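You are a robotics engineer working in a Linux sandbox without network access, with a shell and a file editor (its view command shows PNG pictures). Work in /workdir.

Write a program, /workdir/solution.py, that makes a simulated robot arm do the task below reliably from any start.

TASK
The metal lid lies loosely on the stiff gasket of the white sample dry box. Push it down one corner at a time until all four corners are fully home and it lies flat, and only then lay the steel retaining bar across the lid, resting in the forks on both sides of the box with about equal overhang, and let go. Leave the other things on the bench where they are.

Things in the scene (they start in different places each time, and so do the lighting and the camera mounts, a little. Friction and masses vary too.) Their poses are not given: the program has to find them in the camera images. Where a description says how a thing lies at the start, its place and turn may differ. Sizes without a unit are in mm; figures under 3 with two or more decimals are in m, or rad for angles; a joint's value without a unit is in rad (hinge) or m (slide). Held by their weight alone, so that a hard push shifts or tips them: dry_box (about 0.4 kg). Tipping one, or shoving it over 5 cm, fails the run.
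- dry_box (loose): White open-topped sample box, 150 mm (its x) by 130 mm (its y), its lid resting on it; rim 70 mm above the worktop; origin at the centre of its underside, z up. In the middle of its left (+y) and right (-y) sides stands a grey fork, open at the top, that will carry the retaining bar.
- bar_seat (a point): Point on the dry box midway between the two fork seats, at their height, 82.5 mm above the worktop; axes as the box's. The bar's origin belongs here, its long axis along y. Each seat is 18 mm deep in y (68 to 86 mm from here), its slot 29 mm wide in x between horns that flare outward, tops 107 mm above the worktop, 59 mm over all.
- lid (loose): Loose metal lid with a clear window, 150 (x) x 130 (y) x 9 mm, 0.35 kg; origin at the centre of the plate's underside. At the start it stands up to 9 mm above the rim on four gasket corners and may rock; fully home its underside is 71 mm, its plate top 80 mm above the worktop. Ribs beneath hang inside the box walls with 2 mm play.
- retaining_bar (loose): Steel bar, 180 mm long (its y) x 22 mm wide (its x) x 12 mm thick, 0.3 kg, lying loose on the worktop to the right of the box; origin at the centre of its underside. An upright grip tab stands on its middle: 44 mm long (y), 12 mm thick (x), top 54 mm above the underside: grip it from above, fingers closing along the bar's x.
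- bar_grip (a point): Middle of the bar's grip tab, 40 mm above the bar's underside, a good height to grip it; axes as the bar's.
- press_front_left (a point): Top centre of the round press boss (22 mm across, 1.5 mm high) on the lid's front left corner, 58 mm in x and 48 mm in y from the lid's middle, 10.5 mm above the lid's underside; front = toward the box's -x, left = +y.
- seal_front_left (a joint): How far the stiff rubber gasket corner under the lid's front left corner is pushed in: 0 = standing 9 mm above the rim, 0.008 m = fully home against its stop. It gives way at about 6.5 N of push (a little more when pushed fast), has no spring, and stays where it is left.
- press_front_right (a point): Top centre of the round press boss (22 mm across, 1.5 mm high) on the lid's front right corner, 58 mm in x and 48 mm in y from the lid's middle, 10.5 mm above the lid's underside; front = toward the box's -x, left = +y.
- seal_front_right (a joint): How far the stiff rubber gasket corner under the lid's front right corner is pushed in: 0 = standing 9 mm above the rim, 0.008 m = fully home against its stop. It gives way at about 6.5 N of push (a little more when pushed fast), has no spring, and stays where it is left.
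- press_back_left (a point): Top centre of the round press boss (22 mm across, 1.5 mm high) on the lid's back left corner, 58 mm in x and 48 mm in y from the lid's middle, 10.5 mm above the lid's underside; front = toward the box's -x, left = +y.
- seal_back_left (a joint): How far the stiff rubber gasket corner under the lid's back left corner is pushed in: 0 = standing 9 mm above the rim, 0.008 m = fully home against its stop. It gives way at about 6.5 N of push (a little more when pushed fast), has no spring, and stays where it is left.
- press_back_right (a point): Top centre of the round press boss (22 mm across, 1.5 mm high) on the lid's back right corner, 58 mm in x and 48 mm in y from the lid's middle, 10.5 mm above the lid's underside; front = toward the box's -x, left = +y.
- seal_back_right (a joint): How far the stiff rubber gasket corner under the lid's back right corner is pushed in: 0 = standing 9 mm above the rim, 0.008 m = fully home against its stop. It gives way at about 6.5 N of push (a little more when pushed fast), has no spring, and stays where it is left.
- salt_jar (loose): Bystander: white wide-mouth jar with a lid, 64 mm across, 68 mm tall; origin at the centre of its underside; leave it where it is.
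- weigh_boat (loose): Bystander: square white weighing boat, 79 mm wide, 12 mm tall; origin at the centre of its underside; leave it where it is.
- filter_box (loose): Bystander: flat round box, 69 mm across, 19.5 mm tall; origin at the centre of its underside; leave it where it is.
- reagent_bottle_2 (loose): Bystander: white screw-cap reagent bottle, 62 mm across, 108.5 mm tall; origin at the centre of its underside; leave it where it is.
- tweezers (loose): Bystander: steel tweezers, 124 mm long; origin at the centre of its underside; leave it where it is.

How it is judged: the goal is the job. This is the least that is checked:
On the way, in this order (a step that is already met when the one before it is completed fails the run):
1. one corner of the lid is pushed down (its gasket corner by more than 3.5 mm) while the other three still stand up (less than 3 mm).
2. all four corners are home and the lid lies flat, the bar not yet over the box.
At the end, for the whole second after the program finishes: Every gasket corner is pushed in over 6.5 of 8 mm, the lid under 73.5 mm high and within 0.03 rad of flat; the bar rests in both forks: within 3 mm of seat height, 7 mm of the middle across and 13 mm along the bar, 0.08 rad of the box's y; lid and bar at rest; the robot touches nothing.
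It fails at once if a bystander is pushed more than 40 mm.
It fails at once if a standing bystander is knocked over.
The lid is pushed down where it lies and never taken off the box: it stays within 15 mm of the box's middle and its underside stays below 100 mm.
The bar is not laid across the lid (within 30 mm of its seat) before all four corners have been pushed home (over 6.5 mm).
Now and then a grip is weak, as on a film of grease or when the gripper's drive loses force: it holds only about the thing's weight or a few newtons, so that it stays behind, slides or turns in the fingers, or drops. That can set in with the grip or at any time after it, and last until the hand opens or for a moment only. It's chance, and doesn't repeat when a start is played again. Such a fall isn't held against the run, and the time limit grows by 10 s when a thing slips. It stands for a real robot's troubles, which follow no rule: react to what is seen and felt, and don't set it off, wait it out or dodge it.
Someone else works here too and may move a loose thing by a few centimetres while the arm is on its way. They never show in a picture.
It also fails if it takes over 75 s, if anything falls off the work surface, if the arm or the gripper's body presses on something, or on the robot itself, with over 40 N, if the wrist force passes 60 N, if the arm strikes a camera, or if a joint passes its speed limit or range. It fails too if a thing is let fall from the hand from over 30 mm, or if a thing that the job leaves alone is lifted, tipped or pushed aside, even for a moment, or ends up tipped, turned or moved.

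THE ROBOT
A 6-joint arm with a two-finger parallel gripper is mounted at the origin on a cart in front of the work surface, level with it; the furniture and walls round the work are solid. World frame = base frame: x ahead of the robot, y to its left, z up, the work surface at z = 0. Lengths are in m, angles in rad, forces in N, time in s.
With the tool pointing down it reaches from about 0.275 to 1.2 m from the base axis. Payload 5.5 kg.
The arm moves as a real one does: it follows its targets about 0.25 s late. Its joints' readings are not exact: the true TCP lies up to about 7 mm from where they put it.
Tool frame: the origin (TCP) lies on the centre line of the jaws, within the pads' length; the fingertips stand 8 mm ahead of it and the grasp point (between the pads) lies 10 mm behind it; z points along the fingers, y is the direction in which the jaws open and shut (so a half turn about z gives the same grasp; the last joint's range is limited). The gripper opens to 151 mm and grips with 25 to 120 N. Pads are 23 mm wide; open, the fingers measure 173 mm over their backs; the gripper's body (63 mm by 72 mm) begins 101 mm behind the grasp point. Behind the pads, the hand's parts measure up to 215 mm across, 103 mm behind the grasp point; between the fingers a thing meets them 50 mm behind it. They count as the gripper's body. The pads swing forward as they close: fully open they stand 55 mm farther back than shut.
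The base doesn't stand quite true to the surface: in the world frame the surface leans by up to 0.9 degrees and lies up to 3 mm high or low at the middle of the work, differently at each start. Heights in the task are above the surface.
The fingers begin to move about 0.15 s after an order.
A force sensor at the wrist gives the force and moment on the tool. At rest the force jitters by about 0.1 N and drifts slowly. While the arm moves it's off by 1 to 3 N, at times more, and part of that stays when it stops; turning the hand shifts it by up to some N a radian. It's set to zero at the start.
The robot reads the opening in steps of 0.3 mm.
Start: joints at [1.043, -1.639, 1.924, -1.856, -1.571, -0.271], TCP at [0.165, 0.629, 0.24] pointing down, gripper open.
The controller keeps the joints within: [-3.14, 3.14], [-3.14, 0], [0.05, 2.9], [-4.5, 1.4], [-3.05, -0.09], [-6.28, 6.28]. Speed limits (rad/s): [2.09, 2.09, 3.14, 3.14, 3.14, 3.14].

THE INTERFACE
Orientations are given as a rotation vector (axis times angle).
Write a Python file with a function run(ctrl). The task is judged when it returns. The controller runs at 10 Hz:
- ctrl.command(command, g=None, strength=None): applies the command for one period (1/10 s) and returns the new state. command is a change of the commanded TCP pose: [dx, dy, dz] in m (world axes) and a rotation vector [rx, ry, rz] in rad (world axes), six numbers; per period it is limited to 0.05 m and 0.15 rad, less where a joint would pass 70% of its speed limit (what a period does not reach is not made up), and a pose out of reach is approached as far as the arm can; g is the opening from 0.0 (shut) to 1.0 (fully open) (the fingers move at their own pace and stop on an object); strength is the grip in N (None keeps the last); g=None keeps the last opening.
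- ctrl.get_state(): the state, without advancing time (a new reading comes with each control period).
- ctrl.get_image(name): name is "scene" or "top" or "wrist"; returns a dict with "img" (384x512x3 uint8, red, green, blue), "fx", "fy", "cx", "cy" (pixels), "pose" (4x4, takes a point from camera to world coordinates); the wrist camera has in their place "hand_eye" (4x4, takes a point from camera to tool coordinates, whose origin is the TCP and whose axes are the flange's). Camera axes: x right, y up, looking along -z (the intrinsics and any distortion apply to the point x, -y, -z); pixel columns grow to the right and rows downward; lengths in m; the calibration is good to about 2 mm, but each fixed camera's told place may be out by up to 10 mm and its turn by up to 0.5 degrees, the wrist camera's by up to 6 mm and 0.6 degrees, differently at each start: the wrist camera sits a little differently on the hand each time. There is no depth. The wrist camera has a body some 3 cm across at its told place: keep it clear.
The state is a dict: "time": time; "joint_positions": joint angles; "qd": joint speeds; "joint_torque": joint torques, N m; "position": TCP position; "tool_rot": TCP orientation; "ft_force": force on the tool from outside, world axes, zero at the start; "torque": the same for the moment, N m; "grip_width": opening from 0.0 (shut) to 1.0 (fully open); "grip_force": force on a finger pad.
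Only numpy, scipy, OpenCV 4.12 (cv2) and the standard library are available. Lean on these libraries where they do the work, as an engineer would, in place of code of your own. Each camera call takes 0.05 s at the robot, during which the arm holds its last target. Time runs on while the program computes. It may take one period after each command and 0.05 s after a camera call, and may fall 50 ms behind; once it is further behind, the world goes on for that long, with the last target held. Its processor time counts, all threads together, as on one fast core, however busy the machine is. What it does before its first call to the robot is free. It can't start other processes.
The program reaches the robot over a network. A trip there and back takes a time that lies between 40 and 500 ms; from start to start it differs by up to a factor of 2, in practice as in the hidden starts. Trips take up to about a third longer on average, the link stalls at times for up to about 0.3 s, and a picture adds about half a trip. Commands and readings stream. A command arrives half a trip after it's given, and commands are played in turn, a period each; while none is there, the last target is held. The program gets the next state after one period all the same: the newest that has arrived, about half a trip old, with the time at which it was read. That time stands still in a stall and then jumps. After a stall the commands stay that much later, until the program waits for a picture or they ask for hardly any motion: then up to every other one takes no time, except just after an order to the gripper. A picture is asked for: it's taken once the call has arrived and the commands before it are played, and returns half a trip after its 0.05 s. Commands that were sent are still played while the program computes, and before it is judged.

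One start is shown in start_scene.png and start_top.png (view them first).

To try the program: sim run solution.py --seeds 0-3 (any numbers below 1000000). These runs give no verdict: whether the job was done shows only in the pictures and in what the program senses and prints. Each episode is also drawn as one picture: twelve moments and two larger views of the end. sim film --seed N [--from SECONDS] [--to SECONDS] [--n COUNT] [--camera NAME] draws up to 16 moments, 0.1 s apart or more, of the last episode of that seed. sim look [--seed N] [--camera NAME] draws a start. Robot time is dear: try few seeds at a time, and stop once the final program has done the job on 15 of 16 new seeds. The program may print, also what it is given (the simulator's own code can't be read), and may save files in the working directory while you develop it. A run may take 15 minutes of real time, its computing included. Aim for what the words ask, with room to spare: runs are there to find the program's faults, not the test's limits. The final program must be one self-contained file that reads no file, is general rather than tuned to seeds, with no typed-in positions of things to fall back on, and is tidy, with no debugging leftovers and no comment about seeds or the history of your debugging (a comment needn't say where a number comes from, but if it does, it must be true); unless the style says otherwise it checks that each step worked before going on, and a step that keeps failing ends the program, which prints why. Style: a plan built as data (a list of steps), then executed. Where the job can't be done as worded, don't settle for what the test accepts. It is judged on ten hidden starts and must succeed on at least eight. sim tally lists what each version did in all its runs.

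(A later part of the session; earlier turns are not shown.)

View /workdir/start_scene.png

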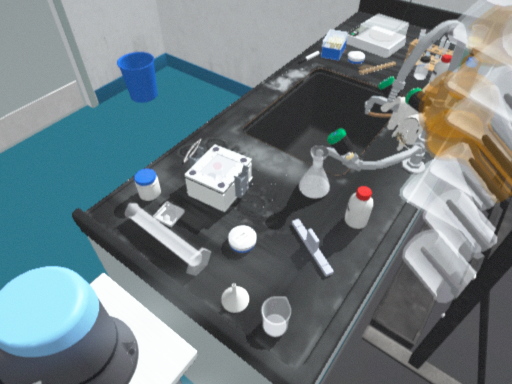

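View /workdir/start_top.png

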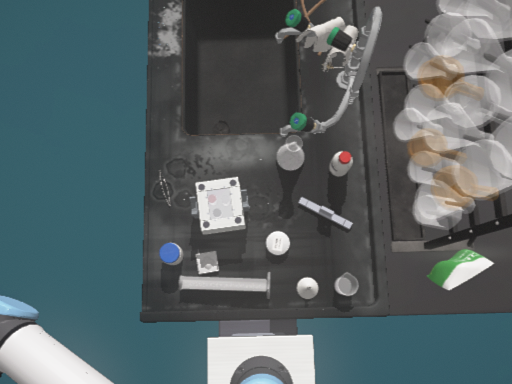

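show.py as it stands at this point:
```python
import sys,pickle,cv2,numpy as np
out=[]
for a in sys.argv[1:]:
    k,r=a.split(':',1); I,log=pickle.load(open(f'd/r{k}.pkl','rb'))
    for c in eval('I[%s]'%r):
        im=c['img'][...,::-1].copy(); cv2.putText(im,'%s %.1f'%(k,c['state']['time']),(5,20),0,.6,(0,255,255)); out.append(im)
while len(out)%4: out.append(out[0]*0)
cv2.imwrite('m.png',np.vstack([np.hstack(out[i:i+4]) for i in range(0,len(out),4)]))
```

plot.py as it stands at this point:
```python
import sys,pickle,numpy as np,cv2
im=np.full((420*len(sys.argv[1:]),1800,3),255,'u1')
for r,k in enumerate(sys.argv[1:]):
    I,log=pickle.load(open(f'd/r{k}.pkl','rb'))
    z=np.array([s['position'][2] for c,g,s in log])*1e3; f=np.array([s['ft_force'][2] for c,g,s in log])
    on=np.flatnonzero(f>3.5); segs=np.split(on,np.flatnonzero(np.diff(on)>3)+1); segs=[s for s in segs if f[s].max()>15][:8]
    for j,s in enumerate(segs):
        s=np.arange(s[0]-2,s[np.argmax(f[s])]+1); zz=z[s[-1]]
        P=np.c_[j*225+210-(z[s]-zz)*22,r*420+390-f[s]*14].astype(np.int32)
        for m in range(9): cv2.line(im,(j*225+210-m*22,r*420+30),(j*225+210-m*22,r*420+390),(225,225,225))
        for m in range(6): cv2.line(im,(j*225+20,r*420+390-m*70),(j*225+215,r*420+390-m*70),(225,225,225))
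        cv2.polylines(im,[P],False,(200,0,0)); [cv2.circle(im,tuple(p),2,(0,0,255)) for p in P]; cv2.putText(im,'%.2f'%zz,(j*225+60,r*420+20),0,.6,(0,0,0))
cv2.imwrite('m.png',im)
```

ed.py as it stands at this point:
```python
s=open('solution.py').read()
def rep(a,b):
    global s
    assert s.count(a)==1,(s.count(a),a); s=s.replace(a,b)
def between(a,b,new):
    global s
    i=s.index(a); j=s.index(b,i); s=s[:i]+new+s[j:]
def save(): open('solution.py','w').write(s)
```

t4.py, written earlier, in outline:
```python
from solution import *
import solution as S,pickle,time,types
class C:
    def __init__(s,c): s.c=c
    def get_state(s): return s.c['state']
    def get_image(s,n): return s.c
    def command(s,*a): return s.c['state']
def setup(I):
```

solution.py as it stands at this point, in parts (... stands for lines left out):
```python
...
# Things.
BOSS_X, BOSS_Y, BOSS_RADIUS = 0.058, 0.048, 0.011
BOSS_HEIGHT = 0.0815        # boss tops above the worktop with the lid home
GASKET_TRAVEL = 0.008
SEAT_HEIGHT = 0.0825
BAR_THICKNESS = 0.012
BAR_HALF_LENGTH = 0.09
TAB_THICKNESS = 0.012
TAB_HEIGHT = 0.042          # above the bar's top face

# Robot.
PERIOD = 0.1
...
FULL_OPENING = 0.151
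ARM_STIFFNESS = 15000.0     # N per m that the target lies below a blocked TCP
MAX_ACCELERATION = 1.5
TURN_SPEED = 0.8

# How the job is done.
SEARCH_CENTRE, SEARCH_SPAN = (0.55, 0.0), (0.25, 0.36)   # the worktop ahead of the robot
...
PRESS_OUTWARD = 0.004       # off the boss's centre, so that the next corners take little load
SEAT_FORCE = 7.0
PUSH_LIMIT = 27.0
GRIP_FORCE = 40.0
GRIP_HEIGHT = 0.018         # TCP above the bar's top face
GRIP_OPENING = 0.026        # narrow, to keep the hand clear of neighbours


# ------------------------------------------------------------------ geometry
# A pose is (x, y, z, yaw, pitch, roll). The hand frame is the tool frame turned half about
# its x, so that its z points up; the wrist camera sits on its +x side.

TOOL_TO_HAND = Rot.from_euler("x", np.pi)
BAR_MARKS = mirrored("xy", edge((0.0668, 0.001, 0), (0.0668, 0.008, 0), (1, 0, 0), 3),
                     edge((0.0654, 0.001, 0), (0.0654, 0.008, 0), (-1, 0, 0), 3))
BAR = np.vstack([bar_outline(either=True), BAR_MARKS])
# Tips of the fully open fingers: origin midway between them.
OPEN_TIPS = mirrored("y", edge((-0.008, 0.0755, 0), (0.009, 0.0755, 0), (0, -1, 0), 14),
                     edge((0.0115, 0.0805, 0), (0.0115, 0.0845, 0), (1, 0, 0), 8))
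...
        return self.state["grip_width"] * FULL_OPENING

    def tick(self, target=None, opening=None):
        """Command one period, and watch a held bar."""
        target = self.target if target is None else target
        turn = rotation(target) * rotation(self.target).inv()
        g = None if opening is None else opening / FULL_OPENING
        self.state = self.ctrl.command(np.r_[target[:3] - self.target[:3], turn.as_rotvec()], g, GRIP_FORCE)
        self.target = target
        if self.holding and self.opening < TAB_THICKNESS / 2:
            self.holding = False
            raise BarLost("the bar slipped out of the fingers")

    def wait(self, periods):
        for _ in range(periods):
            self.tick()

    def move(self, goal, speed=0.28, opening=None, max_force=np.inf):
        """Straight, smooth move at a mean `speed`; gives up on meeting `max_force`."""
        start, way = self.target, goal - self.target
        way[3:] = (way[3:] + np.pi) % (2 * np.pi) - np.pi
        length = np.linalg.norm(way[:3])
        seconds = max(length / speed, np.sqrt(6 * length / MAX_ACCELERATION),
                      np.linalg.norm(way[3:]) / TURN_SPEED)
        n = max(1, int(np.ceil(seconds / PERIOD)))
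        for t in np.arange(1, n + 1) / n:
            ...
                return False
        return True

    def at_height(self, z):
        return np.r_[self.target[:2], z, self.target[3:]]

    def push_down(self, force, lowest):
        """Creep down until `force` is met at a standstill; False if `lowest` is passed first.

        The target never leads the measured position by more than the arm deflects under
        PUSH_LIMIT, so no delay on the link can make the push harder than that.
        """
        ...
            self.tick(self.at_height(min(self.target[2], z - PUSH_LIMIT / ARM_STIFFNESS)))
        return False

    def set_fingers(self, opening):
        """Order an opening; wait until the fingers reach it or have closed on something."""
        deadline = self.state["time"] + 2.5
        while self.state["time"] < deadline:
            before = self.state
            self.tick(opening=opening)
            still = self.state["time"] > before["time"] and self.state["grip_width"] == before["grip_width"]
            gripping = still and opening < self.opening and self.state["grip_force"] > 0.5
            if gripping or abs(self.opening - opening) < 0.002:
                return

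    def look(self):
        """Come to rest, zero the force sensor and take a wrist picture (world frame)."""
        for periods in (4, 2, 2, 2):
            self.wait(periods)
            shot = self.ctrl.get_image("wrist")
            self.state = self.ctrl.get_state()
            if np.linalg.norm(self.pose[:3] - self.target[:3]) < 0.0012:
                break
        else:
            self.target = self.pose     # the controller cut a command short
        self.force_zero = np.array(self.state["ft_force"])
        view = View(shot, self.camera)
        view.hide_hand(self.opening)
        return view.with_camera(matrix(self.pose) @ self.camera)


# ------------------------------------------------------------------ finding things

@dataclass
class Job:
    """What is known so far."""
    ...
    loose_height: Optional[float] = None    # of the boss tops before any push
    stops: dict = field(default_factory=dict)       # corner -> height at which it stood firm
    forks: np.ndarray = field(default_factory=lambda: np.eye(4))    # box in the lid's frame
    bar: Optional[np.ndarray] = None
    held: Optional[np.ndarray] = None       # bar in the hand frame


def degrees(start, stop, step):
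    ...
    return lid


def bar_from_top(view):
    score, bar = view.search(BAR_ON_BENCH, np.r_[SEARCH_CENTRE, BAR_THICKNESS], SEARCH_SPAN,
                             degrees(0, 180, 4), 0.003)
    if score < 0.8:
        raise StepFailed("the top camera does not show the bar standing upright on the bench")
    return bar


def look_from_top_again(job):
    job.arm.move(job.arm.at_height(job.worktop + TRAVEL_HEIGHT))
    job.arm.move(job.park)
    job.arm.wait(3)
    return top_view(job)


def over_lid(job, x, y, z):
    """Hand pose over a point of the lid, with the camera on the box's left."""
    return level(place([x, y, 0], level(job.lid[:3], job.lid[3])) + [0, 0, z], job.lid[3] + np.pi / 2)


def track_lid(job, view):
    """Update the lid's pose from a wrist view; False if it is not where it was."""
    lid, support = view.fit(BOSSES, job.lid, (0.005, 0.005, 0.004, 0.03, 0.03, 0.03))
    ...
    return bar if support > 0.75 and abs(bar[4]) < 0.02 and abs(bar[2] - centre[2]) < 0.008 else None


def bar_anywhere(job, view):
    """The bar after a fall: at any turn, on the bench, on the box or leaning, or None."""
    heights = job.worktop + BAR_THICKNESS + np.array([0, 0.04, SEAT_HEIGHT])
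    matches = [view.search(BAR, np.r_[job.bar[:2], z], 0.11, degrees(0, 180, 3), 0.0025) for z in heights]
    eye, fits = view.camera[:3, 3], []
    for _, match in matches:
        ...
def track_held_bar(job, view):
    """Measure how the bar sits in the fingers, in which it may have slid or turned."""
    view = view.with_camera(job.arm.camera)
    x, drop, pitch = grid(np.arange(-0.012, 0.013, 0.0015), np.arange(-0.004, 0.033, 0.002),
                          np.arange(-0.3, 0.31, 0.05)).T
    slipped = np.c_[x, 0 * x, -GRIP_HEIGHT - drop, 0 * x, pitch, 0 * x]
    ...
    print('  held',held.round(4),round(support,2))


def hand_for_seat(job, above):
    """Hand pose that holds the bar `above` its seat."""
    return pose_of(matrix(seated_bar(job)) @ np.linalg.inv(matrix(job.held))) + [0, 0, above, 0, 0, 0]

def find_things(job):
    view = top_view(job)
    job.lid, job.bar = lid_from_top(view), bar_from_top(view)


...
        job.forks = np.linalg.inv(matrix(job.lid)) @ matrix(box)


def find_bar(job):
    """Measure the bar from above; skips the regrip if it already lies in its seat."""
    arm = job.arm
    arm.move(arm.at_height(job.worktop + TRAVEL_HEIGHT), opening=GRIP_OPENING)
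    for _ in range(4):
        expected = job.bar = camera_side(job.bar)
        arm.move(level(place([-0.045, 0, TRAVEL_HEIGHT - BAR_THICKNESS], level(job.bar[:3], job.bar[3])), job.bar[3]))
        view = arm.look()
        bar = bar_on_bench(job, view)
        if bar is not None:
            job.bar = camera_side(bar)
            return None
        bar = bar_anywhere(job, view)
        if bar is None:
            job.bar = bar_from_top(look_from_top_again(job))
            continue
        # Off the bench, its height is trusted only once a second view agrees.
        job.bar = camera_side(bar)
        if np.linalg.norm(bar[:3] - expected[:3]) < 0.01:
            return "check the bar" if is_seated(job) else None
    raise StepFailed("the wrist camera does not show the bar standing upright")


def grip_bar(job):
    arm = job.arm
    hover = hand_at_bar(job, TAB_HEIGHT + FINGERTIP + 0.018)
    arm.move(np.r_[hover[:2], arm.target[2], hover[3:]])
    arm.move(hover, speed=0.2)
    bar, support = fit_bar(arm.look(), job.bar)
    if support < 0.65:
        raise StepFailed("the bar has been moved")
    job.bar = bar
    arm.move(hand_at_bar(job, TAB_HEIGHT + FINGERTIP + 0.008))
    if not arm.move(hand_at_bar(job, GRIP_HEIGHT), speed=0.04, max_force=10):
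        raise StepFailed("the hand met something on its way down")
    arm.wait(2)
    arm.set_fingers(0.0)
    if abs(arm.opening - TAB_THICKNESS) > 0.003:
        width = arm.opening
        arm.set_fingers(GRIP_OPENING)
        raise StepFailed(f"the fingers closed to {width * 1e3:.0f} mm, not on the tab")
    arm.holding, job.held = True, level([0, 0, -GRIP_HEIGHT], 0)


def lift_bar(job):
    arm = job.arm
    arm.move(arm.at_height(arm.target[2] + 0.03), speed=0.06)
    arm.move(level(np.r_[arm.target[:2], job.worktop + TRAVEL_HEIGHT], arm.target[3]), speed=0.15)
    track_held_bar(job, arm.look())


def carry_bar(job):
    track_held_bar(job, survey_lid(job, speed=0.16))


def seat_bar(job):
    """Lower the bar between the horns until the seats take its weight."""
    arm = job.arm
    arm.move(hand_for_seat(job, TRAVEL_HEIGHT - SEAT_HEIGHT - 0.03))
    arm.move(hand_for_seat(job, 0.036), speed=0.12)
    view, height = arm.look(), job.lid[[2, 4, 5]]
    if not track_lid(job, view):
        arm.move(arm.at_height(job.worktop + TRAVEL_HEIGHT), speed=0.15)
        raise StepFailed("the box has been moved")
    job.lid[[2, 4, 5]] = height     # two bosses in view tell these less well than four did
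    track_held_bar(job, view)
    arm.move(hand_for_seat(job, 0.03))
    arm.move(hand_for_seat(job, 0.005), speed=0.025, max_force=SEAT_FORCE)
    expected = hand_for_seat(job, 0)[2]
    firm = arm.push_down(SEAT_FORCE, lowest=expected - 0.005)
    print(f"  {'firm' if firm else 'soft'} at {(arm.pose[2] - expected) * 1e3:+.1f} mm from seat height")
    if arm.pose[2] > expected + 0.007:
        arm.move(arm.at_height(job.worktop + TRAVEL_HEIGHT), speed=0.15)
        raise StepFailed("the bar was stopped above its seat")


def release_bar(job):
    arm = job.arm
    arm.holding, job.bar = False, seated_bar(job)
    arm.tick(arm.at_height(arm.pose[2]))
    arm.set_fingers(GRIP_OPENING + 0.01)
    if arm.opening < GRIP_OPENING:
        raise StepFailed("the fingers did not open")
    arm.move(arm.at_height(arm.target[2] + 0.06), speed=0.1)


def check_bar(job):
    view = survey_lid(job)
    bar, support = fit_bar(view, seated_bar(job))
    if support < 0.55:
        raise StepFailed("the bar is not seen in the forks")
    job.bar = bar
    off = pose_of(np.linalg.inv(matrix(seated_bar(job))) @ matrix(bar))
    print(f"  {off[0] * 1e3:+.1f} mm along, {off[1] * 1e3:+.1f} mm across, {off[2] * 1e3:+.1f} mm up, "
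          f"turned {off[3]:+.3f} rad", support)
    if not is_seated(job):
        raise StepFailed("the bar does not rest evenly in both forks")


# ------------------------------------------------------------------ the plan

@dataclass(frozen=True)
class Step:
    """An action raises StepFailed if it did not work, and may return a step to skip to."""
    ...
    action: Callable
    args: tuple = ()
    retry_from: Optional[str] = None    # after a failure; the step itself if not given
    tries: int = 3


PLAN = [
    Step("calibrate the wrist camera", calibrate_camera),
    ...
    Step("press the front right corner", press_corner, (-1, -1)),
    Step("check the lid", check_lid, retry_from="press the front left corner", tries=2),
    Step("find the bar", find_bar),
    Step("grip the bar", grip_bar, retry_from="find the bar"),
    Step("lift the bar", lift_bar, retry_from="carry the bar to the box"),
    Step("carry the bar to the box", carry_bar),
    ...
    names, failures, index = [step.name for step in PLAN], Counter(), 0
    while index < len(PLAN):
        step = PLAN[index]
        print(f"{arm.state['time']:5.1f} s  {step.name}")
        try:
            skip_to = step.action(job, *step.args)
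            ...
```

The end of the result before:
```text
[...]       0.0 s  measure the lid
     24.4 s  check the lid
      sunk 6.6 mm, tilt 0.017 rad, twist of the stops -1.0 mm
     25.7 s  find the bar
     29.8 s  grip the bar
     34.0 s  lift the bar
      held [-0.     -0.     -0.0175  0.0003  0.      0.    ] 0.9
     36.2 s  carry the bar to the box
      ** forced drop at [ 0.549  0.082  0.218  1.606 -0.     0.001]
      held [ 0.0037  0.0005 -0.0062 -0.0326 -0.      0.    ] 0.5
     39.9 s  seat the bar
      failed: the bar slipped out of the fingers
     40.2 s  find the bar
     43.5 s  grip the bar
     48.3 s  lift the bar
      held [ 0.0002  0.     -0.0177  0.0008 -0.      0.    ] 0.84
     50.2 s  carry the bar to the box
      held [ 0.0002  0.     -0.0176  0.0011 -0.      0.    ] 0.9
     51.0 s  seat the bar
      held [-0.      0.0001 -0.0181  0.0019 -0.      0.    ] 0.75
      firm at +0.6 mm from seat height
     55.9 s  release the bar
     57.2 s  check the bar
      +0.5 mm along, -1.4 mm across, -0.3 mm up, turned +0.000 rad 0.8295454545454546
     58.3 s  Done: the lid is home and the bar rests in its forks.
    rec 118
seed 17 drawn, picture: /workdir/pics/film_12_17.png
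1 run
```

```bash
cd /workdir; python3 show.py 791:9:13 844:11:19 118:10:14; cp m.png m2.png; python3 plot.py 793 791 844 118;  python3 -c "
import pickle,numpy as np
np.set_printoptions(precision=2,suppress=True,linewidth=200)
for k,rs in(('844',[(30.5,32.2),(49.3,51)]),('791',[(34.3,36)]),('118',[(37.5,40.3)])):
  I,log=pickle.load(open(f'd/r{k}.pkl','rb')); print(k)
  for c,g,s in log:
    if any(a<s['time']<b for a,b in rs): print('%.2f %.2f'%(s['time'],s['position'][2]*1e3),g,s['ft_force'],'%.1f %.1f'%(s['grip_width']*151,s['grip_force']))
"
```

View /workdir/m2.png

View /workdir/m.png

```text
844
30.55 40.32 0.0 [-0.59 -0.17  0.24] 26.0 0.0
30.65 39.33 0.0 [-0.41 -0.56  0.34] 26.0 0.0
30.74 38.84 0.0 [-0.23 -0.46  0.23] 25.4 0.0
30.84 38.58 0.0 [-9.02  5.62 33.35] 10.9 34.1
30.93 38.82 0.0 [-1.82  0.52  7.83] 10.3 42.0
31.04 38.82 0.0 [-2.07  1.02  8.77] 10.3 42.2
31.15 38.83 None [-2.25  1.19  9.24] 10.3 42.2
31.24 38.84 None [-2.3   1.16  9.23] 10.3 42.2
31.33 38.96 None [-0.13 -0.67 -2.45] 10.3 40.3
31.43 40.44 None [-0.29 -0.54 -3.25] 10.3 40.2
31.55 45.71 None [-0.16  0.19 -4.1 ] 10.3 40.2
31.64 51.61 None [ 0.32 -0.41 -2.53] 10.3 40.2
31.75 58.55 None [-0.37 -0.19 -2.97] 10.3 40.2
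31.85 63.86 None [-0.16  0.24 -2.54] 10.3 38.8
31.95 69.74 None [-0.58 -0.46 -1.75] 10.6 19.4
32.04 77.92 None [ 0.92 -0.23  0.2 ] 0.8 0.0
32.15 91.85 0.17218543046357615 [ 0.32  0.34 -0.91] 0.0 0.0
49.36 164.89 None [ 0.26 -0.47 -0.2 ] 26.0 0.0
49.45 161.49 None [-0.76 -0.47 -0.51] 26.0 0.0
49.54 158.95 None [-0.72  0.56  0.02] 26.0 0.0
49.64 156.07 None [-0.67 -0.41  0.06] 26.0 0.0
49.74 152.42 None [-0.21  0.52 -0.1 ] 26.0 0.0
49.86 147.13 None [-0.79 -0.16  0.2 ] 26.0 0.0
49.96 141.94 None [ 0.22  0.1  -0.02] 26.0 0.0
50.04 137.35 None [-0.38  0.01  0.29] 26.0 0.0
50.14 131.95 None [-0.59 -0.03 -0.61] 26.0 0.0
50.26 126.34 None [-0.77 -0.62 -0.01] 26.0 0.0
50.35 122.92 None [-0.63 -0.62  0.15] 26.0 0.0
50.45 120.45 0.0 [ 0.02 -0.81  0.14] 26.0 0.1
50.54 119.34 0.0 [-0.86  0.14  4.08] 26.0 1.4
50.66 118.86 0.17218543046357615 [0.23 0.92 7.75] 25.4 3.1
50.76 118.26 0.17218543046357615 [-4.48  0.98 19.65] 10.9 33.2
50.85 118.50 0.17218543046357615 [-1.57  0.92  7.39] 10.6 40.1
50.94 118.61 0.17218543046357615 [-3.89  1.06 -0.59] 23.5 1.4
791
34.38 81.19 None [-0.69  0.38 -3.56] 10.3 40.0
34.48 96.18 None [-2.4  -0.23 -2.76] 10.3 40.0
34.56 110.68 None [-0.34 -1.11 -2.7 ] 10.3 40.0
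34.61 119.98 None [-0.33 -0.06 -1.74] 10.3 40.0
34.77 150.37 0.10596026490066225 [-0.62 -2.01 -3.25] 10.3 40.0
34.88 167.41 None [ 0.9   0.74 -0.97] 10.3 40.0
34.98 178.96 None [-0.23  0.86 -2.13] 10.3 40.0
35.08 190.32 0.0 [-0.67 -0.08 -1.48] 11.7 6.8
35.17 200.12 None [-0.53 -0.26  0.4 ] 15.9 0.0
35.27 206.42 None [-1.09 -0.54  0.4 ] 15.9 0.0
35.80 212.85 None [-0.14  0.26  0.69] 0.0 0.0
35.88 212.89 0.17218543046357615 [-0.21  0.16  0.63] 0.0 0.0
35.99 212.93 None [-0.45  0.17  0.8 ] 0.0 0.0
118
37.61 217.56 None [ 0.07  0.39 -3.15] 10.3 39.6
37.70 217.59 None [-1.31 -0.05 -2.91] 10.3 39.6
37.81 217.60 None [ 0.6  -0.65 -2.72] 10.3 39.6
37.91 217.60 None [-1.65 -0.89 -3.51] 10.3 39.6
38.01 217.60 None [ 0.55 -1.2  -4.99] 10.3 39.6
38.10 217.64 None [-0.77  1.32 -1.88] 10.3 39.6
38.19 217.63 None [-0.56 -0.04 -2.6 ] 10.3 39.6
38.31 217.63 None [ 1.01 -0.82 -1.06] 10.3 39.6
38.41 217.64 None [-0.48  0.69 -2.81] 10.3 39.6
38.51 217.62 None [-0.37  0.88 -3.01] 10.3 39.6
38.61 217.64 None [ 0.44 -0.52 -3.6 ] 10.3 39.6
38.71 217.65 None [-0.55 -0.81 -3.52] 10.3 39.6
38.80 217.65 None [ 0.98 -0.15 -3.59] 10.3 39.6
38.91 217.64 None [-0.77  0.87 -0.98] 10.3 39.6
39.00 217.61 None [ 0.44  0.33 -3.11] 10.3 39.6
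39.11 217.60 None [-0.31  2.06 -2.1 ] 10.3 39.6
39.20 217.62 None [ 0.7   2.14 -2.48] 10.3 39.6
39.30 217.59 0.10596026490066225 [ 1.21  0.62 -3.39] 10.3 39.6
39.41 217.57 None [ 1.06  1.22 -3.58] 10.3 39.6
39.49 217.55 None [ 0.78  1.01 -2.87] 10.3 39.6
39.49 217.55 0.0 [ 0.78  1.01 -2.87] 10.3 39.6
40.17 217.87 None [0.23 0.52 0.42] 0.0 0.0
40.27 217.88 0.17218543046357615 [0.15 0.28 0.45] 0.0 0.0
```

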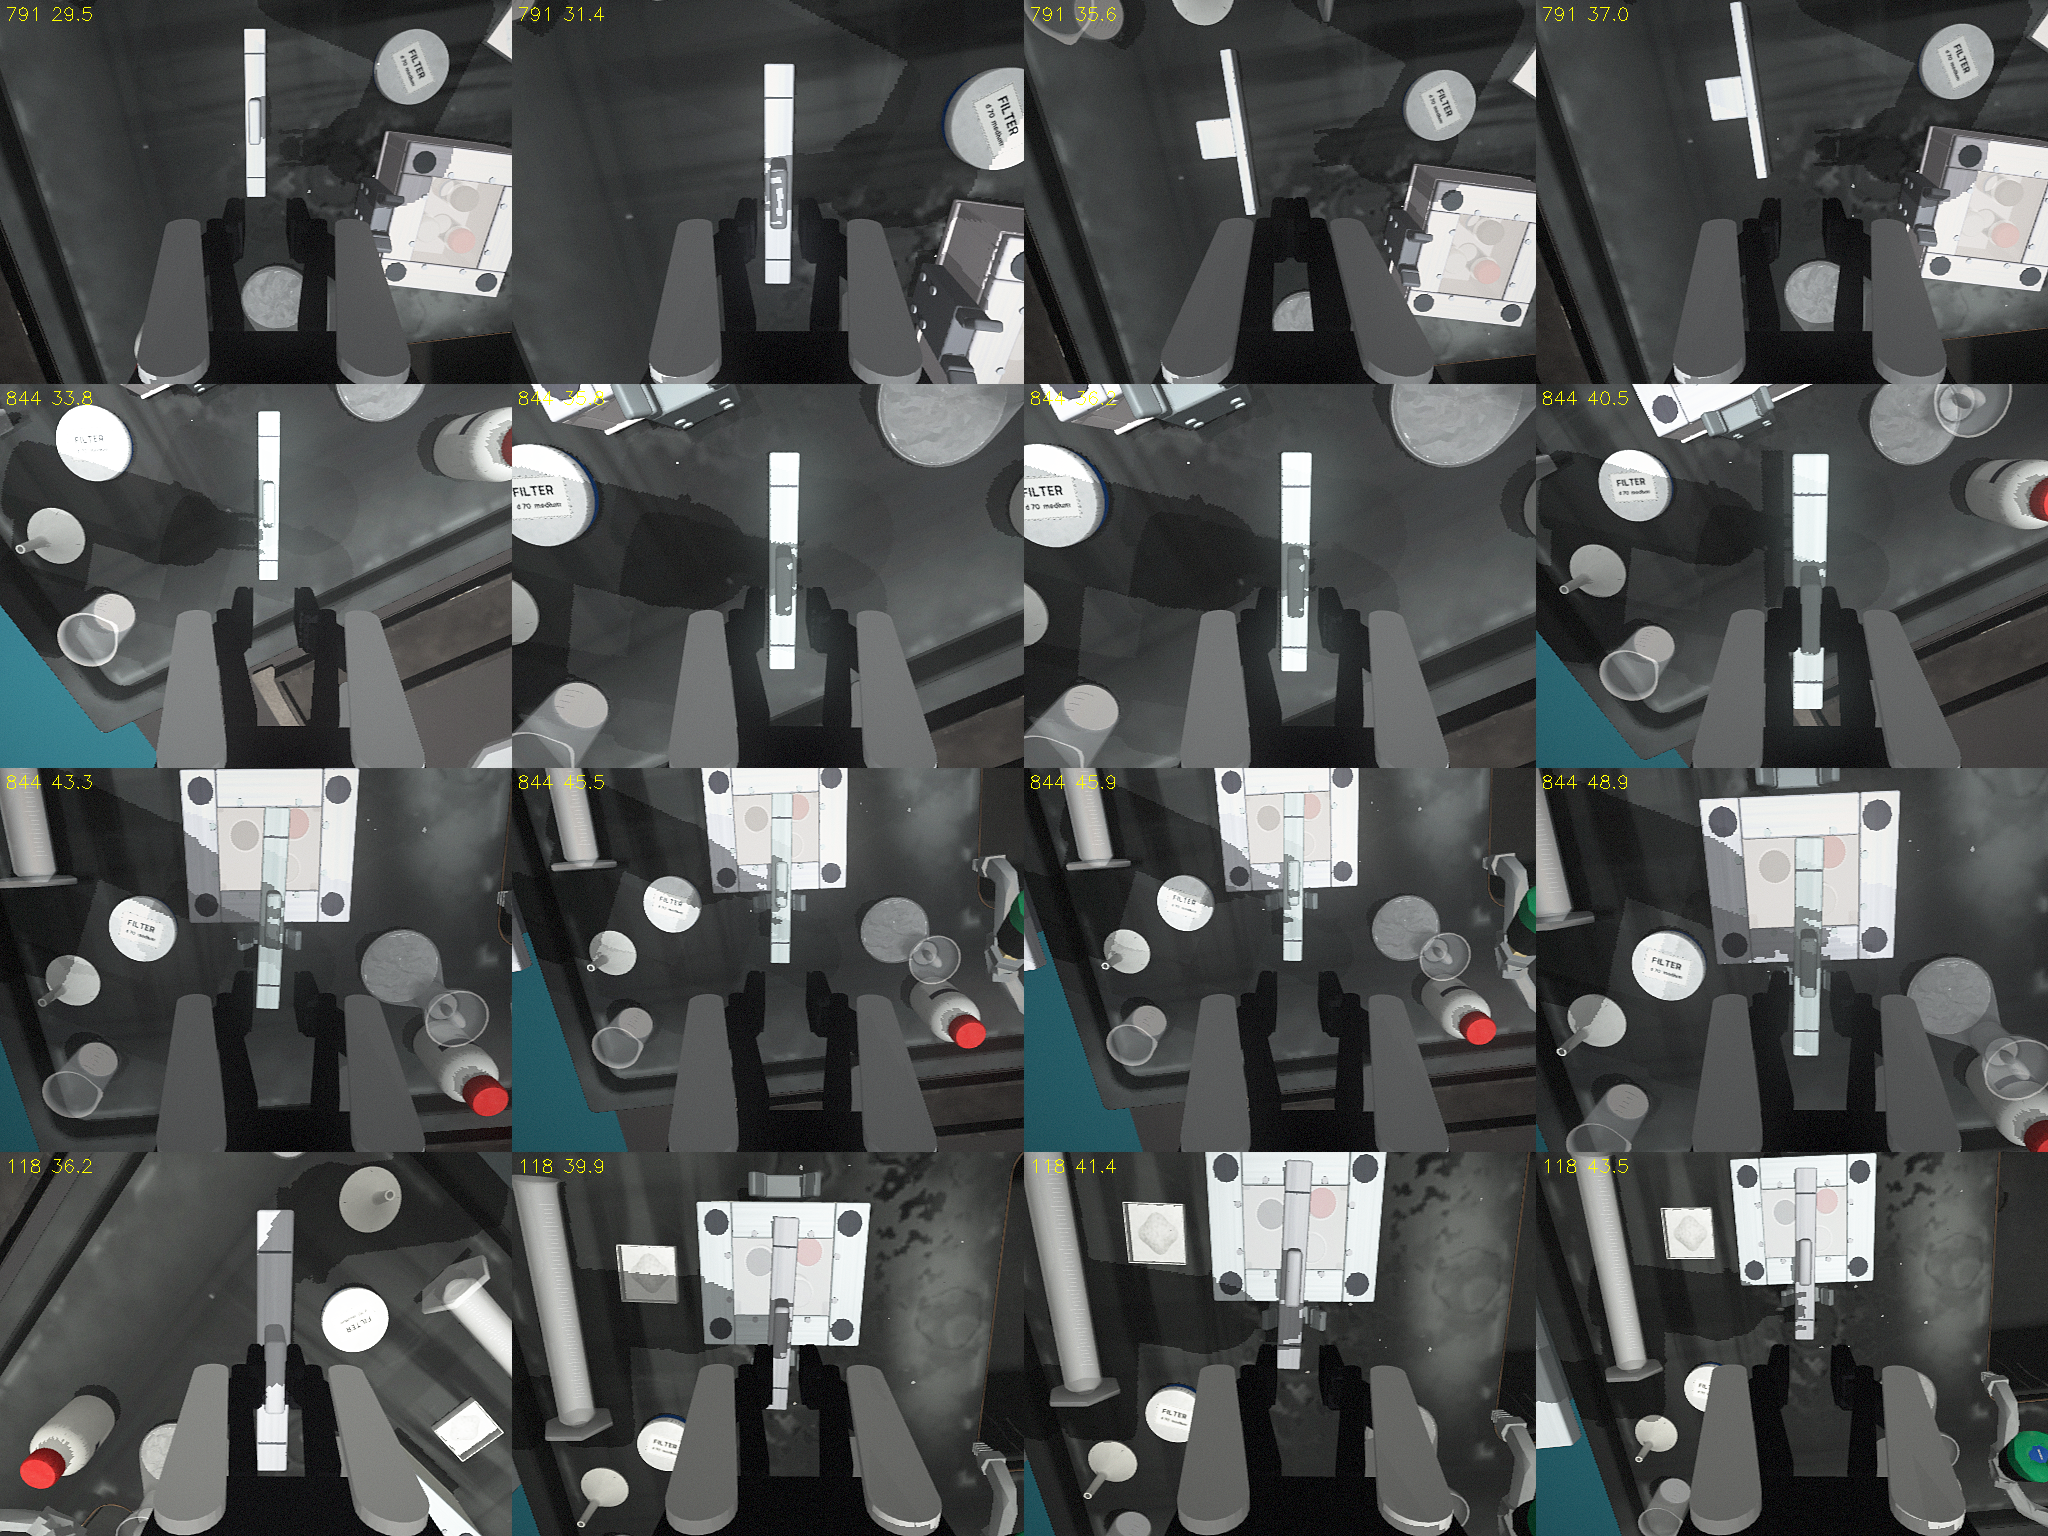

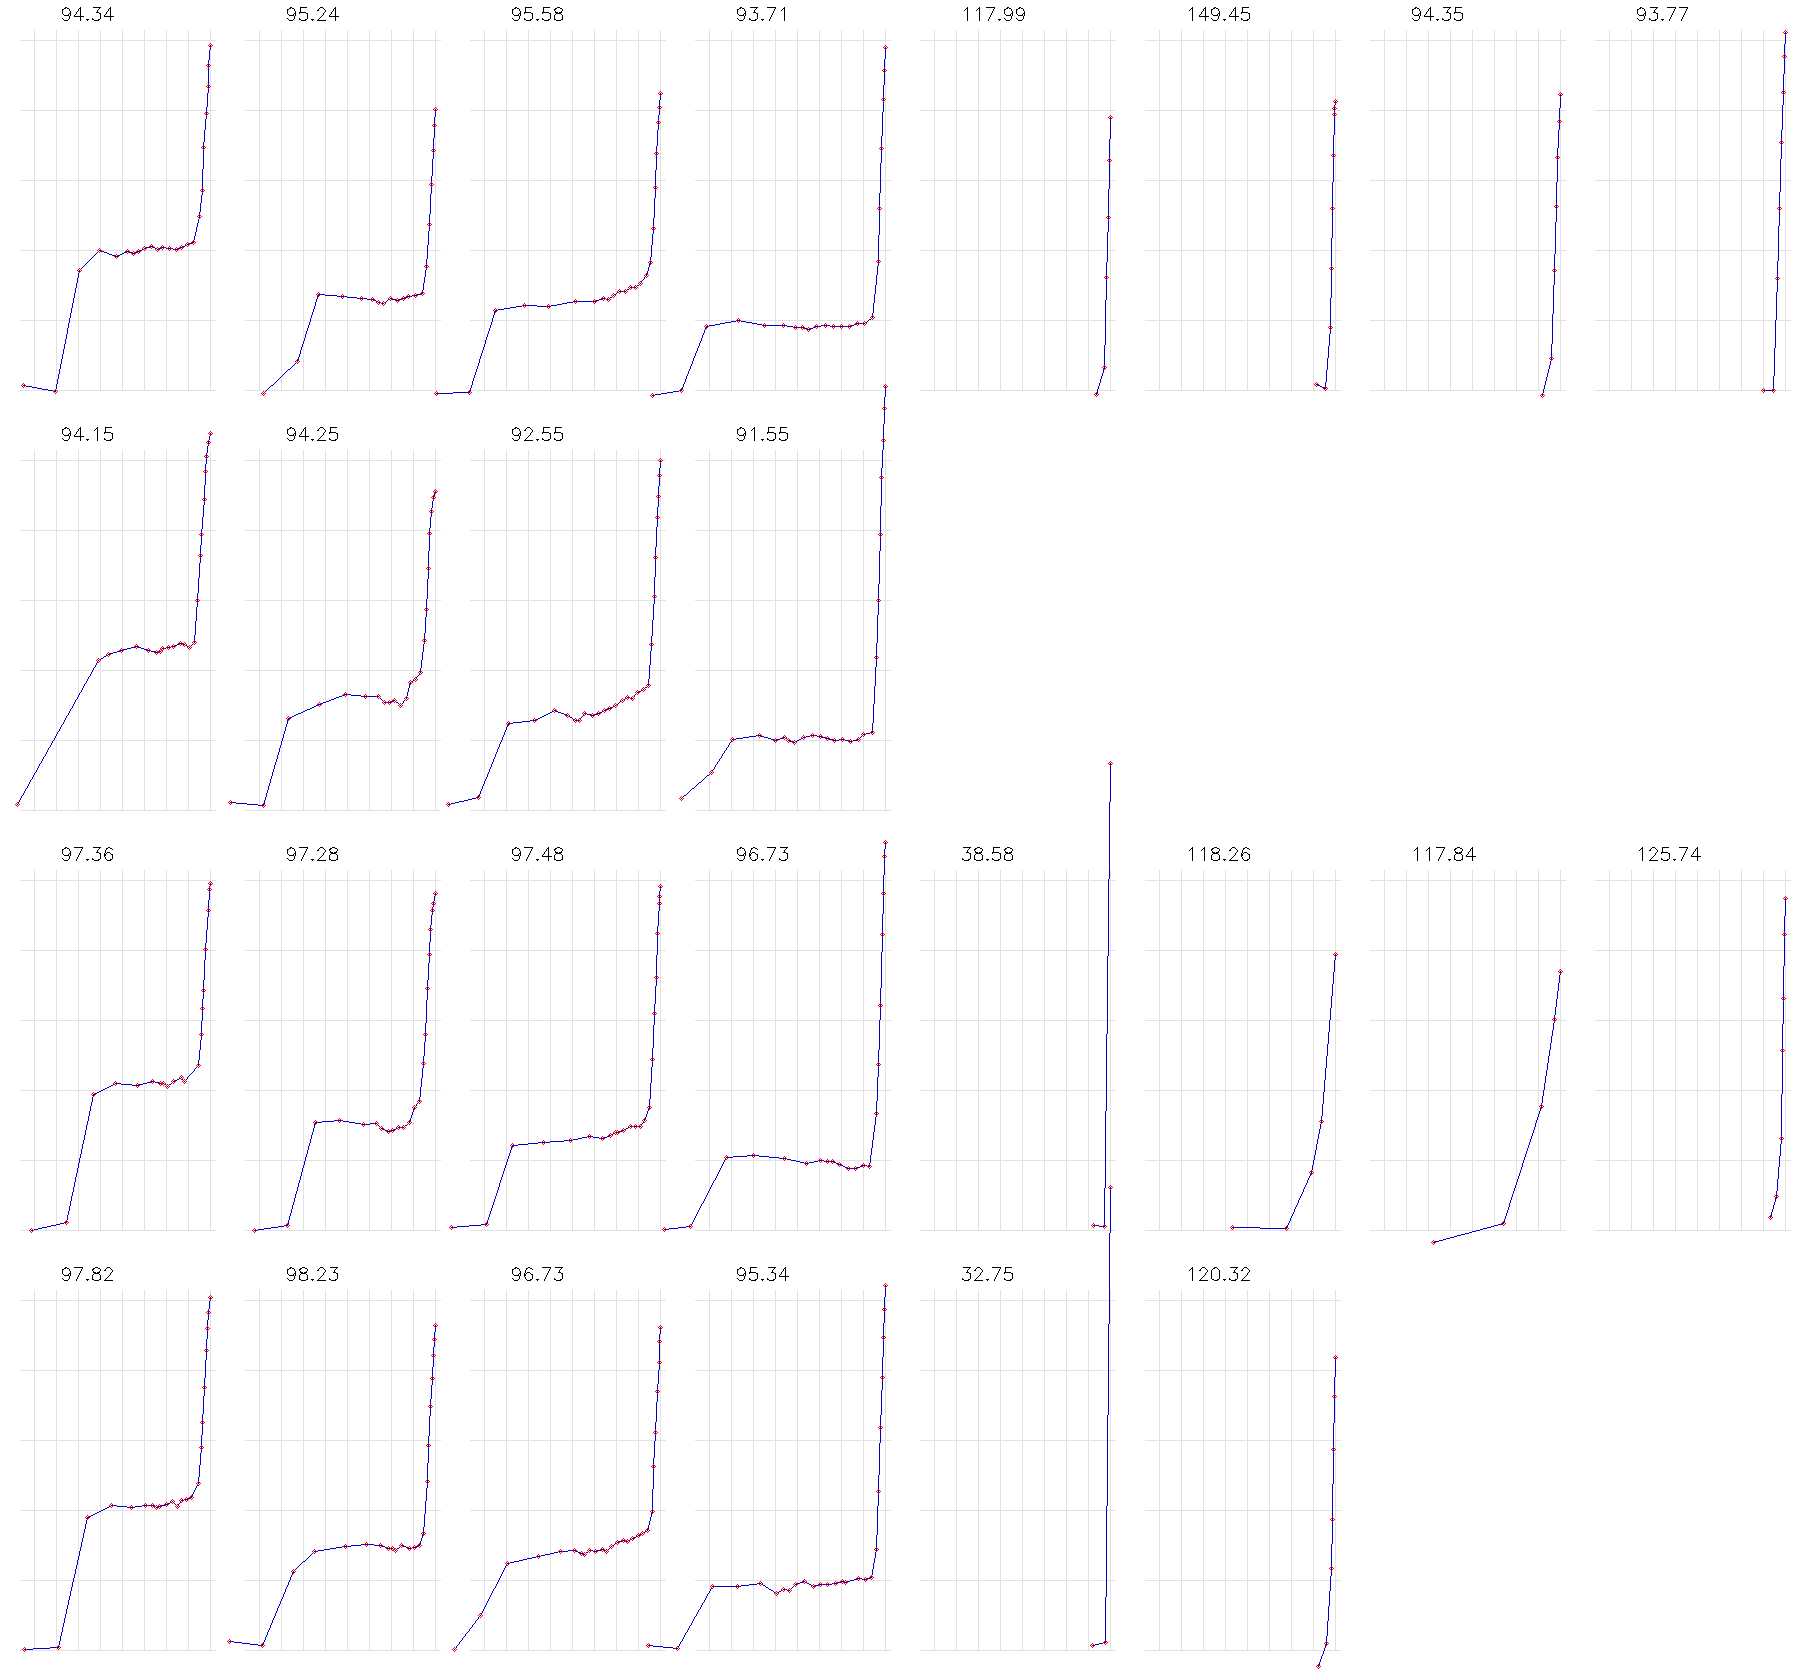

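```bash
cd /workdir; cp solution.py v1.py; cat > e3.py <<'E'
from ed import *
rep("TAB_HEIGHT = 0.042          # above the bar's top face\n","TAB_LENGTH = 0.044\nTAB_HEIGHT = 0.042          # above the bar's top face\n")
rep("GASKET_TRAVEL = 0.008\n","LID_HEIGHT = 0.080          # the same for the lid's plate\nGASKET_TRAVEL = 0.008\n")
rep("GRIP_FORCE = 40.0","GRIP_FORCE = 35.0")
rep("clear of neighbours\n","""clear of neighbours
TOPPLED_OPENING = 0.06      # a toppled bar is gripped by the ends of its tab,
TOPPLED_REACH = 0.028       # this far out along the tab,
TOPPLED_LEAN = 0.26         # with the hand leaning to the tab's side,
STANDING_LEAN = -1.08       # then swung over until the bar's own weight rights it
""")
rep("# Tips of the fully open","""# Bar lying on its side: origin where the tab joins it, TOPPLED_ORIGIN up, x along the tab.
TOPPLED_ORIGIN = 0.015
TOPPLED_BAR = mirrored("y", edge((-0.0105, 0.004, 0), (-0.0105, 0.086, 0), (1, 0, 0), 10, True),
                       edge((0.002, 0.028, 0), (0.002, 0.086, 0), (-1, 0, 0), 8, True),
                       edge((-0.008, 0.09, 0), (-0.001, 0.09, 0), (0, -1, 0), 3, True),
                       edge((0.008, 0.022, 0), (0.04, 0.022, 0), (0, -1, 0), 10, True),
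                       edge((0.0432, 0.002, 0), (0.0432, 0.018, 0), (-1, 0, 0), 5, True))
# Tips of the fully open""")
rep('''        """Command one period, and watch a held bar."""
''','''        """Command one period."""
''')
rep('''        self.target = target
        if self.holding''','''        self.target = target
        self.watch_grip()

    def watch_grip(self):
        if self.holding''')
rep('''            self.state = self.ctrl.get_state()
            if np''','''            self.state = self.ctrl.get_state()
            self.watch_grip()
            if np''')
rep('''    def move(self, goal, speed=0.28, opening=None, max_force=np.inf):''','''    def settle(self):
        """Wait, for a second at most, until the arm has caught up with its target."""
        for _ in range(10):
            if np.linalg.norm(self.pose[:3] - self.target[:3]) < 0.001:
                return
            self.tick()

    def move(self, goal, speed=0.28, turn_speed=0.8, opening=None, max_force=np.inf):''')
rep("TURN_SPEED = 0.8\n","")
rep("/ TURN_SPEED)","/ turn_speed)")
between("    def set_fingers","    def look",'''    def set_fingers(self, opening):
        """Order an opening; wait until the fingers reach it or have moved and stopped."""
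        deadline, first = self.state["time"] + 2, self.opening
        while self.state["time"] < deadline:
            time, before = self.state["time"], self.opening
            self.tick(opening=opening)
            stopped = self.state["time"] > time and abs(self.opening - before) < 0.0005
            if abs(self.opening - opening) < 0.002 or (stopped and abs(self.opening - first) > 0.006):
                return

    def grip(self, width):
        """Close softly on a thing of this width."""
        first = self.opening
        self.settle()
        for opening in (width + 0.004, width + 0.002):
            self.tick(opening=opening)
        self.wait(1)
        deadline = self.state["time"] + 1.5
        self.tick(opening=0.0)
        self.wait(2)
        while self.state["time"] < deadline and self.opening > width + 0.001:
            self.tick()
        self.wait(1)
        if abs(self.opening - width) > 0.003:
            closed_to = self.opening
            self.set_fingers(first)
            raise StepFailed(f"the fingers closed to {closed_to * 1e3:.0f} mm, not on the tab")
        self.holding = True

''')
rep('''    def at_height(self, z):
        return np.r_[self.target[:2], z, self.target[3:]]
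''','''    def at_height(self, z):
        return np.r_[self.target[:2], z, self.target[3:]]

    def rise_to(self, z, **how):
        if self.target[2] < z:
            self.move(self.at_height(z), **how)
''')
rep("    bar: Optional[np.ndarray] = None\n","    bar: Optional[np.ndarray] = None\n    toppled: bool = False                   # `bar` is then the pose of TOPPLED_BAR\n")
between("def bar_from_top","def over_lid",'''def bar_from_top(view):
    """(pose, toppled) of the bar on the bench."""
    score, bar = view.search(BAR_ON_BENCH, np.r_[SEARCH_CENTRE, BAR_THICKNESS], SEARCH_SPAN,
                             degrees(0, 180, 4), 0.003)
    if score > 0.8:
        return bar, False
    score, bar = view.search(TOPPLED_BAR, np.r_[SEARCH_CENTRE, TOPPLED_ORIGIN], SEARCH_SPAN,
                             degrees(0, 360, 5), 0.003)
    if score > 0.6:
        return bar, True
    raise StepFailed("the top camera does not show the bar on the bench")


def look_from_top_again(job):
    job.arm.rise_to(job.worktop + TRAVEL_HEIGHT)
    job.arm.move(job.park)
    job.arm.wait(3)
    return top_view(job)


''')
rep("def bar_anywhere(job, view):\n    \"\"\"The bar after a fall: at any turn, on the bench, on the box or leaning, or None.\"\"\"",'''def toppled_bar(view, places, span, yaws):
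    """The bar lying on its side near one of some places, or None."""
    score, guess = max((view.search(TOPPLED_BAR, p, span, yaws, 0.003) for p in places), key=lambda m: m[0])
    if score < 0.6:
        return None
    return view.fit(TOPPLED_BAR, guess, (0.003, 0.003, FIXED, 0.03, FIXED, FIXED), reaches=(4, 3))[0]


def bar_anywhere(job, view):
    """The upright bar at any turn, on the bench, on the box or leaning, or None."""''')
rep("0.11, degrees(0, 180, 3), 0.0025)","0.1, degrees(0, 180, 4), 0.003)")
between("    x, drop, pitch = grid","def hand_for_seat",'''    held, support = view.fit(BAR, job.held, (0.003, 0.001, 0.003, 0.01, FIXED, FIXED), reaches=(3, 2))
    if support < 0.7 or np.linalg.norm(held[:3] - job.held[:3]) > 0.003:
        x, z, pitch = grid(np.arange(-0.012, 0.013, 0.0015), -np.arange(0.012, 0.052, 0.002),
                           np.arange(-0.3, 0.31, 0.05)).T
        held, support = fit_bar(view, view.choose(BAR, np.c_[x, 0 * x, z, 0 * x, pitch, 0 * x]))
    if support < 0.55:
        raise StepFailed("the wrist camera does not show how the bar sits in the fingers")
    job.held = held
    print('  held',held.round(4),round(support,2))


''')
rep("    job.lid, job.bar = lid_from_top(view), bar_from_top(view)","    job.lid = lid_from_top(view)\n    job.bar, job.toppled = bar_from_top(view)")
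between("def find_bar","def carry_bar",'''def find_bar(job):
    """Measure the bar from above, wherever it may have been moved or have fallen."""
    arm = job.arm
    arm.tick(opening=GRIP_OPENING)
    arm.rise_to(job.worktop + TRAVEL_HEIGHT)
    for _ in range(3):
        expected = job.bar = camera_side(job.bar)
        arm.move(level(place([-0.045, 0, TRAVEL_HEIGHT - BAR_THICKNESS], level(expected[:3], expected[3])),
                       expected[3]))
        view = arm.look()
        job.toppled = False
        bar = bar_on_bench(job, view)
        if bar is not None:
            job.bar = camera_side(bar)
            return None
        places = [np.r_[expected[:2], job.worktop + z + TOPPLED_ORIGIN] for z in (0, LID_HEIGHT)]
        bar = bar_anywhere(job, view)
        if bar is not None:
            # Its height is trusted only from a view that was centred on it.
            job.bar = camera_side(bar)
            if np.linalg.norm(bar[:3] - expected[:3]) < 0.015:
                return "check the bar" if is_seated(job) else None
            continue
        bar = toppled_bar(view, places, 0.1, degrees(0, 360, 5))
        job.bar, job.toppled = (bar, True) if bar is not None else bar_from_top(look_from_top_again(job))
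        if job.toppled:
            return None
    raise StepFailed("the wrist camera does not show the bar")


def pick_toppled_bar(job):
    """Grip the lying tab by its ends, the fingertips just clear of what it lies on."""
    arm = job.arm

    def over_tab(height, lean):
        tips = place([TOPPLED_REACH, 0, height - TOPPLED_ORIGIN], job.bar)
        return np.r_[tips, job.bar[3], lean, 0]

    arm.move(np.r_[over_tab(0, 0)[:2], job.worktop + TRAVEL_HEIGHT, job.bar[3], 0, 0], opening=TOPPLED_OPENING)
    bar = toppled_bar(arm.look(), [job.bar[:3]], 0.03, job.bar[3] + degrees(-10, 11, 2))
    if bar is None:
        raise StepFailed("the toppled bar is not seen from above")
    job.bar = bar
    arm.move(over_tab(0.05, TOPPLED_LEAN), speed=0.16)
    free = arm.move(over_tab(0.01, TOPPLED_LEAN), speed=0.05, max_force=10)
    if not (free and arm.push_down(SEAT_FORCE, lowest=over_tab(-0.006, 0)[2])):
        raise StepFailed("the fingers did not come down beside the tab")
    arm.move(arm.at_height(arm.pose[2] + 0.004))    # the pads swing forward as they close
    arm.grip(TAB_LENGTH)


def stand_bar_on_lid(job):
    """Swing the hand over to the box's left, where it has room, and let the bar right itself."""
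    arm = job.arm

    def over_plate(height, lean):
        return np.r_[job.lid[:2], job.worktop + LID_HEIGHT + height, job.lid[3] - np.pi / 2, lean, 0]

    arm.rise_to(job.worktop + TRAVEL_HEIGHT, speed=0.16)
    arm.move(over_plate(TRAVEL_HEIGHT - LID_HEIGHT, 0), speed=0.16)
    arm.move(over_plate(0.052, STANDING_LEAN), turn_speed=0.6)
    arm.settle()
    arm.force_zero = np.array(arm.state["ft_force"])
    firm = arm.push_down(SEAT_FORCE, lowest=over_plate(0.025, 0)[2])
    print('  stand',firm,arm.pose[2]-job.worktop-LID_HEIGHT,arm.force)
    if not firm:
        raise StepFailed("the lid was not felt under the bar")
    arm.holding = False
    arm.tick(arm.at_height(arm.pose[2]))
    arm.set_fingers(TOPPLED_OPENING + 0.01)
    arm.move(arm.at_height(arm.target[2] + 0.04))
    arm.move(over_plate(TRAVEL_HEIGHT - LID_HEIGHT + 0.05, 0), turn_speed=0.7)
    job.bar = level(np.r_[job.lid[:2], job.worktop + LID_HEIGHT + BAR_THICKNESS], job.lid[3])
    return "find the bar"


def grip_bar(job):
    arm = job.arm
    hover = hand_at_bar(job, TAB_HEIGHT + FINGERTIP + 0.018)
    arm.move(np.r_[hover[:2], arm.target[2], hover[3:]])
    arm.move(hover, speed=0.2)
    bar, support = fit_bar(arm.look(), job.bar)
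    if support < 0.65:
        raise StepFailed("the bar has been moved")
    job.bar = bar
    on_box = bar[2] > job.worktop + LID_HEIGHT
    height = GRIP_HEIGHT + (0.006 if on_box else 0)     # keeps the fingertips above the horns
    arm.move(hand_at_bar(job, TAB_HEIGHT + FINGERTIP + 0.008))
    if not arm.move(hand_at_bar(job, height), speed=0.045, max_force=10):
        raise StepFailed("the hand met something on its way down")
    arm.grip(TAB_THICKNESS)
    job.held = level([0, 0, -height], 0)


def lift_bar(job):
    arm = job.arm
    arm.move(arm.at_height(arm.target[2] + 0.03), speed=0.06)
    arm.move(level(np.r_[arm.target[:2], job.worktop + TRAVEL_HEIGHT], arm.target[3]), speed=0.15)
    track_held_bar(job, arm.look())


''')
rep("    tries: int = 3\n","    tries: int = 3\n    needed: Callable = lambda job: True\n")
rep('''    Step("grip the bar"''','''    Step("pick up the toppled bar", pick_toppled_bar, retry_from="find the bar", needed=lambda job: job.toppled),
    Step("stand the bar on the lid", stand_bar_on_lid, needed=lambda job: job.toppled),
    Step("grip the bar"''')
rep('''        print(f"{arm.state['time']:5.1f} s  {step.name}")''','''        if not step.needed(job):
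            index += 1
            continue
        print(f"{arm.state['time']:5.1f} s  {step.name}")''')
save()
E
python3 e3.py; cat > t5.py <<'E'
from t4 import *
for k,idx,wt in(('791',[9,11,12],.002),('844',[11,15,16],.006),('118',[12,13],.006),('888',[-1],.005),('310',[-1],.001)):
    I,log=pickle.load(open(f'd/r{k}.pkl','rb')); a,j=setup([0,I[0]]); j.worktop=wt
    for i in idx:
        v=look(a,I[i]); c=place([.045 if i!=11 or k!='791' else 0,0,0],a.pose); j.bar=level(np.r_[c[:2],.012],a.pose[3]); t=time.process_time()
        print(k,i,'bench',bar_on_bench(j,v),'any',bar_anywhere(j,v),round(time.process_time()-t,2)); t=time.process_time()
        for z in(0,.08): print('      toppled',*v.search(TOPPLED_BAR,np.r_[c[:2],wt+z+.015],.1,degrees(0,360,5),.003),round(time.process_time()-t,2))
    for c in I[2:]:
        if c['name']=='top':
            v=View(c,c['pose']); print('top',v.search(BAR_ON_BENCH,np.r_[SEARCH_CENTRE,.012],SEARCH_SPAN,degrees(0,180,4),.003),v.search(TOPPLED_BAR,np.r_[SEARCH_CENTRE,.015],SEARCH_SPAN,degrees(0,360,5),.003)); break
c=I[1]; v=View(c,c['pose']); print('top false',v.search(TOPPLED_BAR,np.r_[SEARCH_CENTRE,.015],SEARCH_SPAN,degrees(0,360,5),.003))
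E
python3 t5.py
```

```text
791 9 bench [ 0.4699 -0.0913  0.0118  2.9991  0.     -0.    ] any [ 0.4699 -0.0913  0.012   2.9992  0.     -0.    ] 1.03
      toppled 0.3435055679745144 [ 0.4662 -0.0894  0.017   1.4835  0.      0.    ] 0.13
      toppled 0.3631773789723714 [ 0.4452 -0.0804  0.097   1.3963  0.      0.    ] 0.28
791 11 bench None any None 0.86
      toppled 0.9093814425998263 [ 0.4421 -0.1442  0.017   4.7124  0.      0.    ] 0.15
      toppled 0.5673655933803983 [ 0.4301 -0.1322  0.097   4.7124  0.      0.    ] 0.27
791 12 bench None any None 0.8
      toppled 0.9159363640679253 [ 0.4445 -0.144   0.017   4.7124  0.      0.    ] 0.13
      toppled 0.5529641575283475 [ 0.4415 -0.132   0.097   4.7124  0.      0.    ] 0.25
top (0.8207489848136902, array([ 0.439, -0.132,  0.012,  0.   ,  0.   ,  0.   ])) (0.905385865105523, array([ 0.436 , -0.135 ,  0.015 ,  4.7124,  0.    ,  0.    ]))
844 11 bench [ 0.5263 -0.2319  0.021   1.0873 -0.      0.    ] any [ 0.5263 -0.2319  0.0209  1.0871 -0.      0.    ] 0.88
      toppled 0.4039346112145318 [ 0.4951 -0.2561  0.021   2.5307  0.      0.    ] 0.12
      toppled 0.4557108349270291 [ 0.6271 -0.3251  0.101   1.5708  0.      0.    ] 0.25
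844 15 bench None any [ 0.539  -0.0792  0.1028  1.4316  0.0496  0.    ] 0.96
      toppled 0.36849866973029244 [ 0.4468 -0.0414  0.021   6.1959  0.      0.    ] 0.14
      toppled 0.3416937722100152 [ 0.4588 -0.0324  0.101   3.0543  0.      0.    ] 0.3
844 16 bench None any [ 0.5387 -0.0798  0.1076  1.4359  0.     -0.    ] 1.24
      toppled 0.354315890206231 [ 0.4402 -0.0459  0.021   3.0543  0.      0.    ] 0.18
      toppled 0.36530396673414445 [ 0.4552 -0.0369  0.101   3.0543  0.      0.    ] 0.36
118 12 bench None any [ 0.5528  0.0922  0.1011  1.4437 -0.      0.    ] 1.3
      toppled 0.37551771269904244 [0.5576 0.0512 0.021  4.6251 0.     0.    ] 0.19
      toppled 0.47201405631171334 [0.4616 0.1292 0.101  2.9671 0.     0.    ] 0.38
118 13 bench None any [ 0.5529  0.093   0.1025  1.4486 -0.      0.    ] 1.21
      toppled 0.4055178430345323 [0.5409 0.0802 0.021  3.0543 0.     0.    ] 0.19
      toppled 0.4310590955946181 [0.4569 0.1312 0.101  3.0543 0.     0.    ] 0.38
888 -1 bench None any [ 0.5628  0.0855  0.1011  1.3626 -0.      0.    ] 1.12
      toppled 0.3772839970058865 [0.5747 0.0935 0.02   6.0214 0.     0.    ] 0.19
      toppled 0.3475465774536133 [0.4697 0.1025 0.1    3.1416 0.     0.    ] 0.38
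310 -1 bench None any [ 0.551   0.0685  0.097   1.2891 -0.      0.    ] 1.17
      toppled 0.36393962966071236 [0.5698 0.1215 0.016  4.4506 0.     0.    ] 0.18
      toppled 0.35087235768636066 [0.4708 0.1125 0.096  2.8798 0.     0.    ] 0.37
top false (0.4182463222079807, array([ 0.421, -0.123,  0.015,  0.   ,  0.   ,  0.   ]))
```

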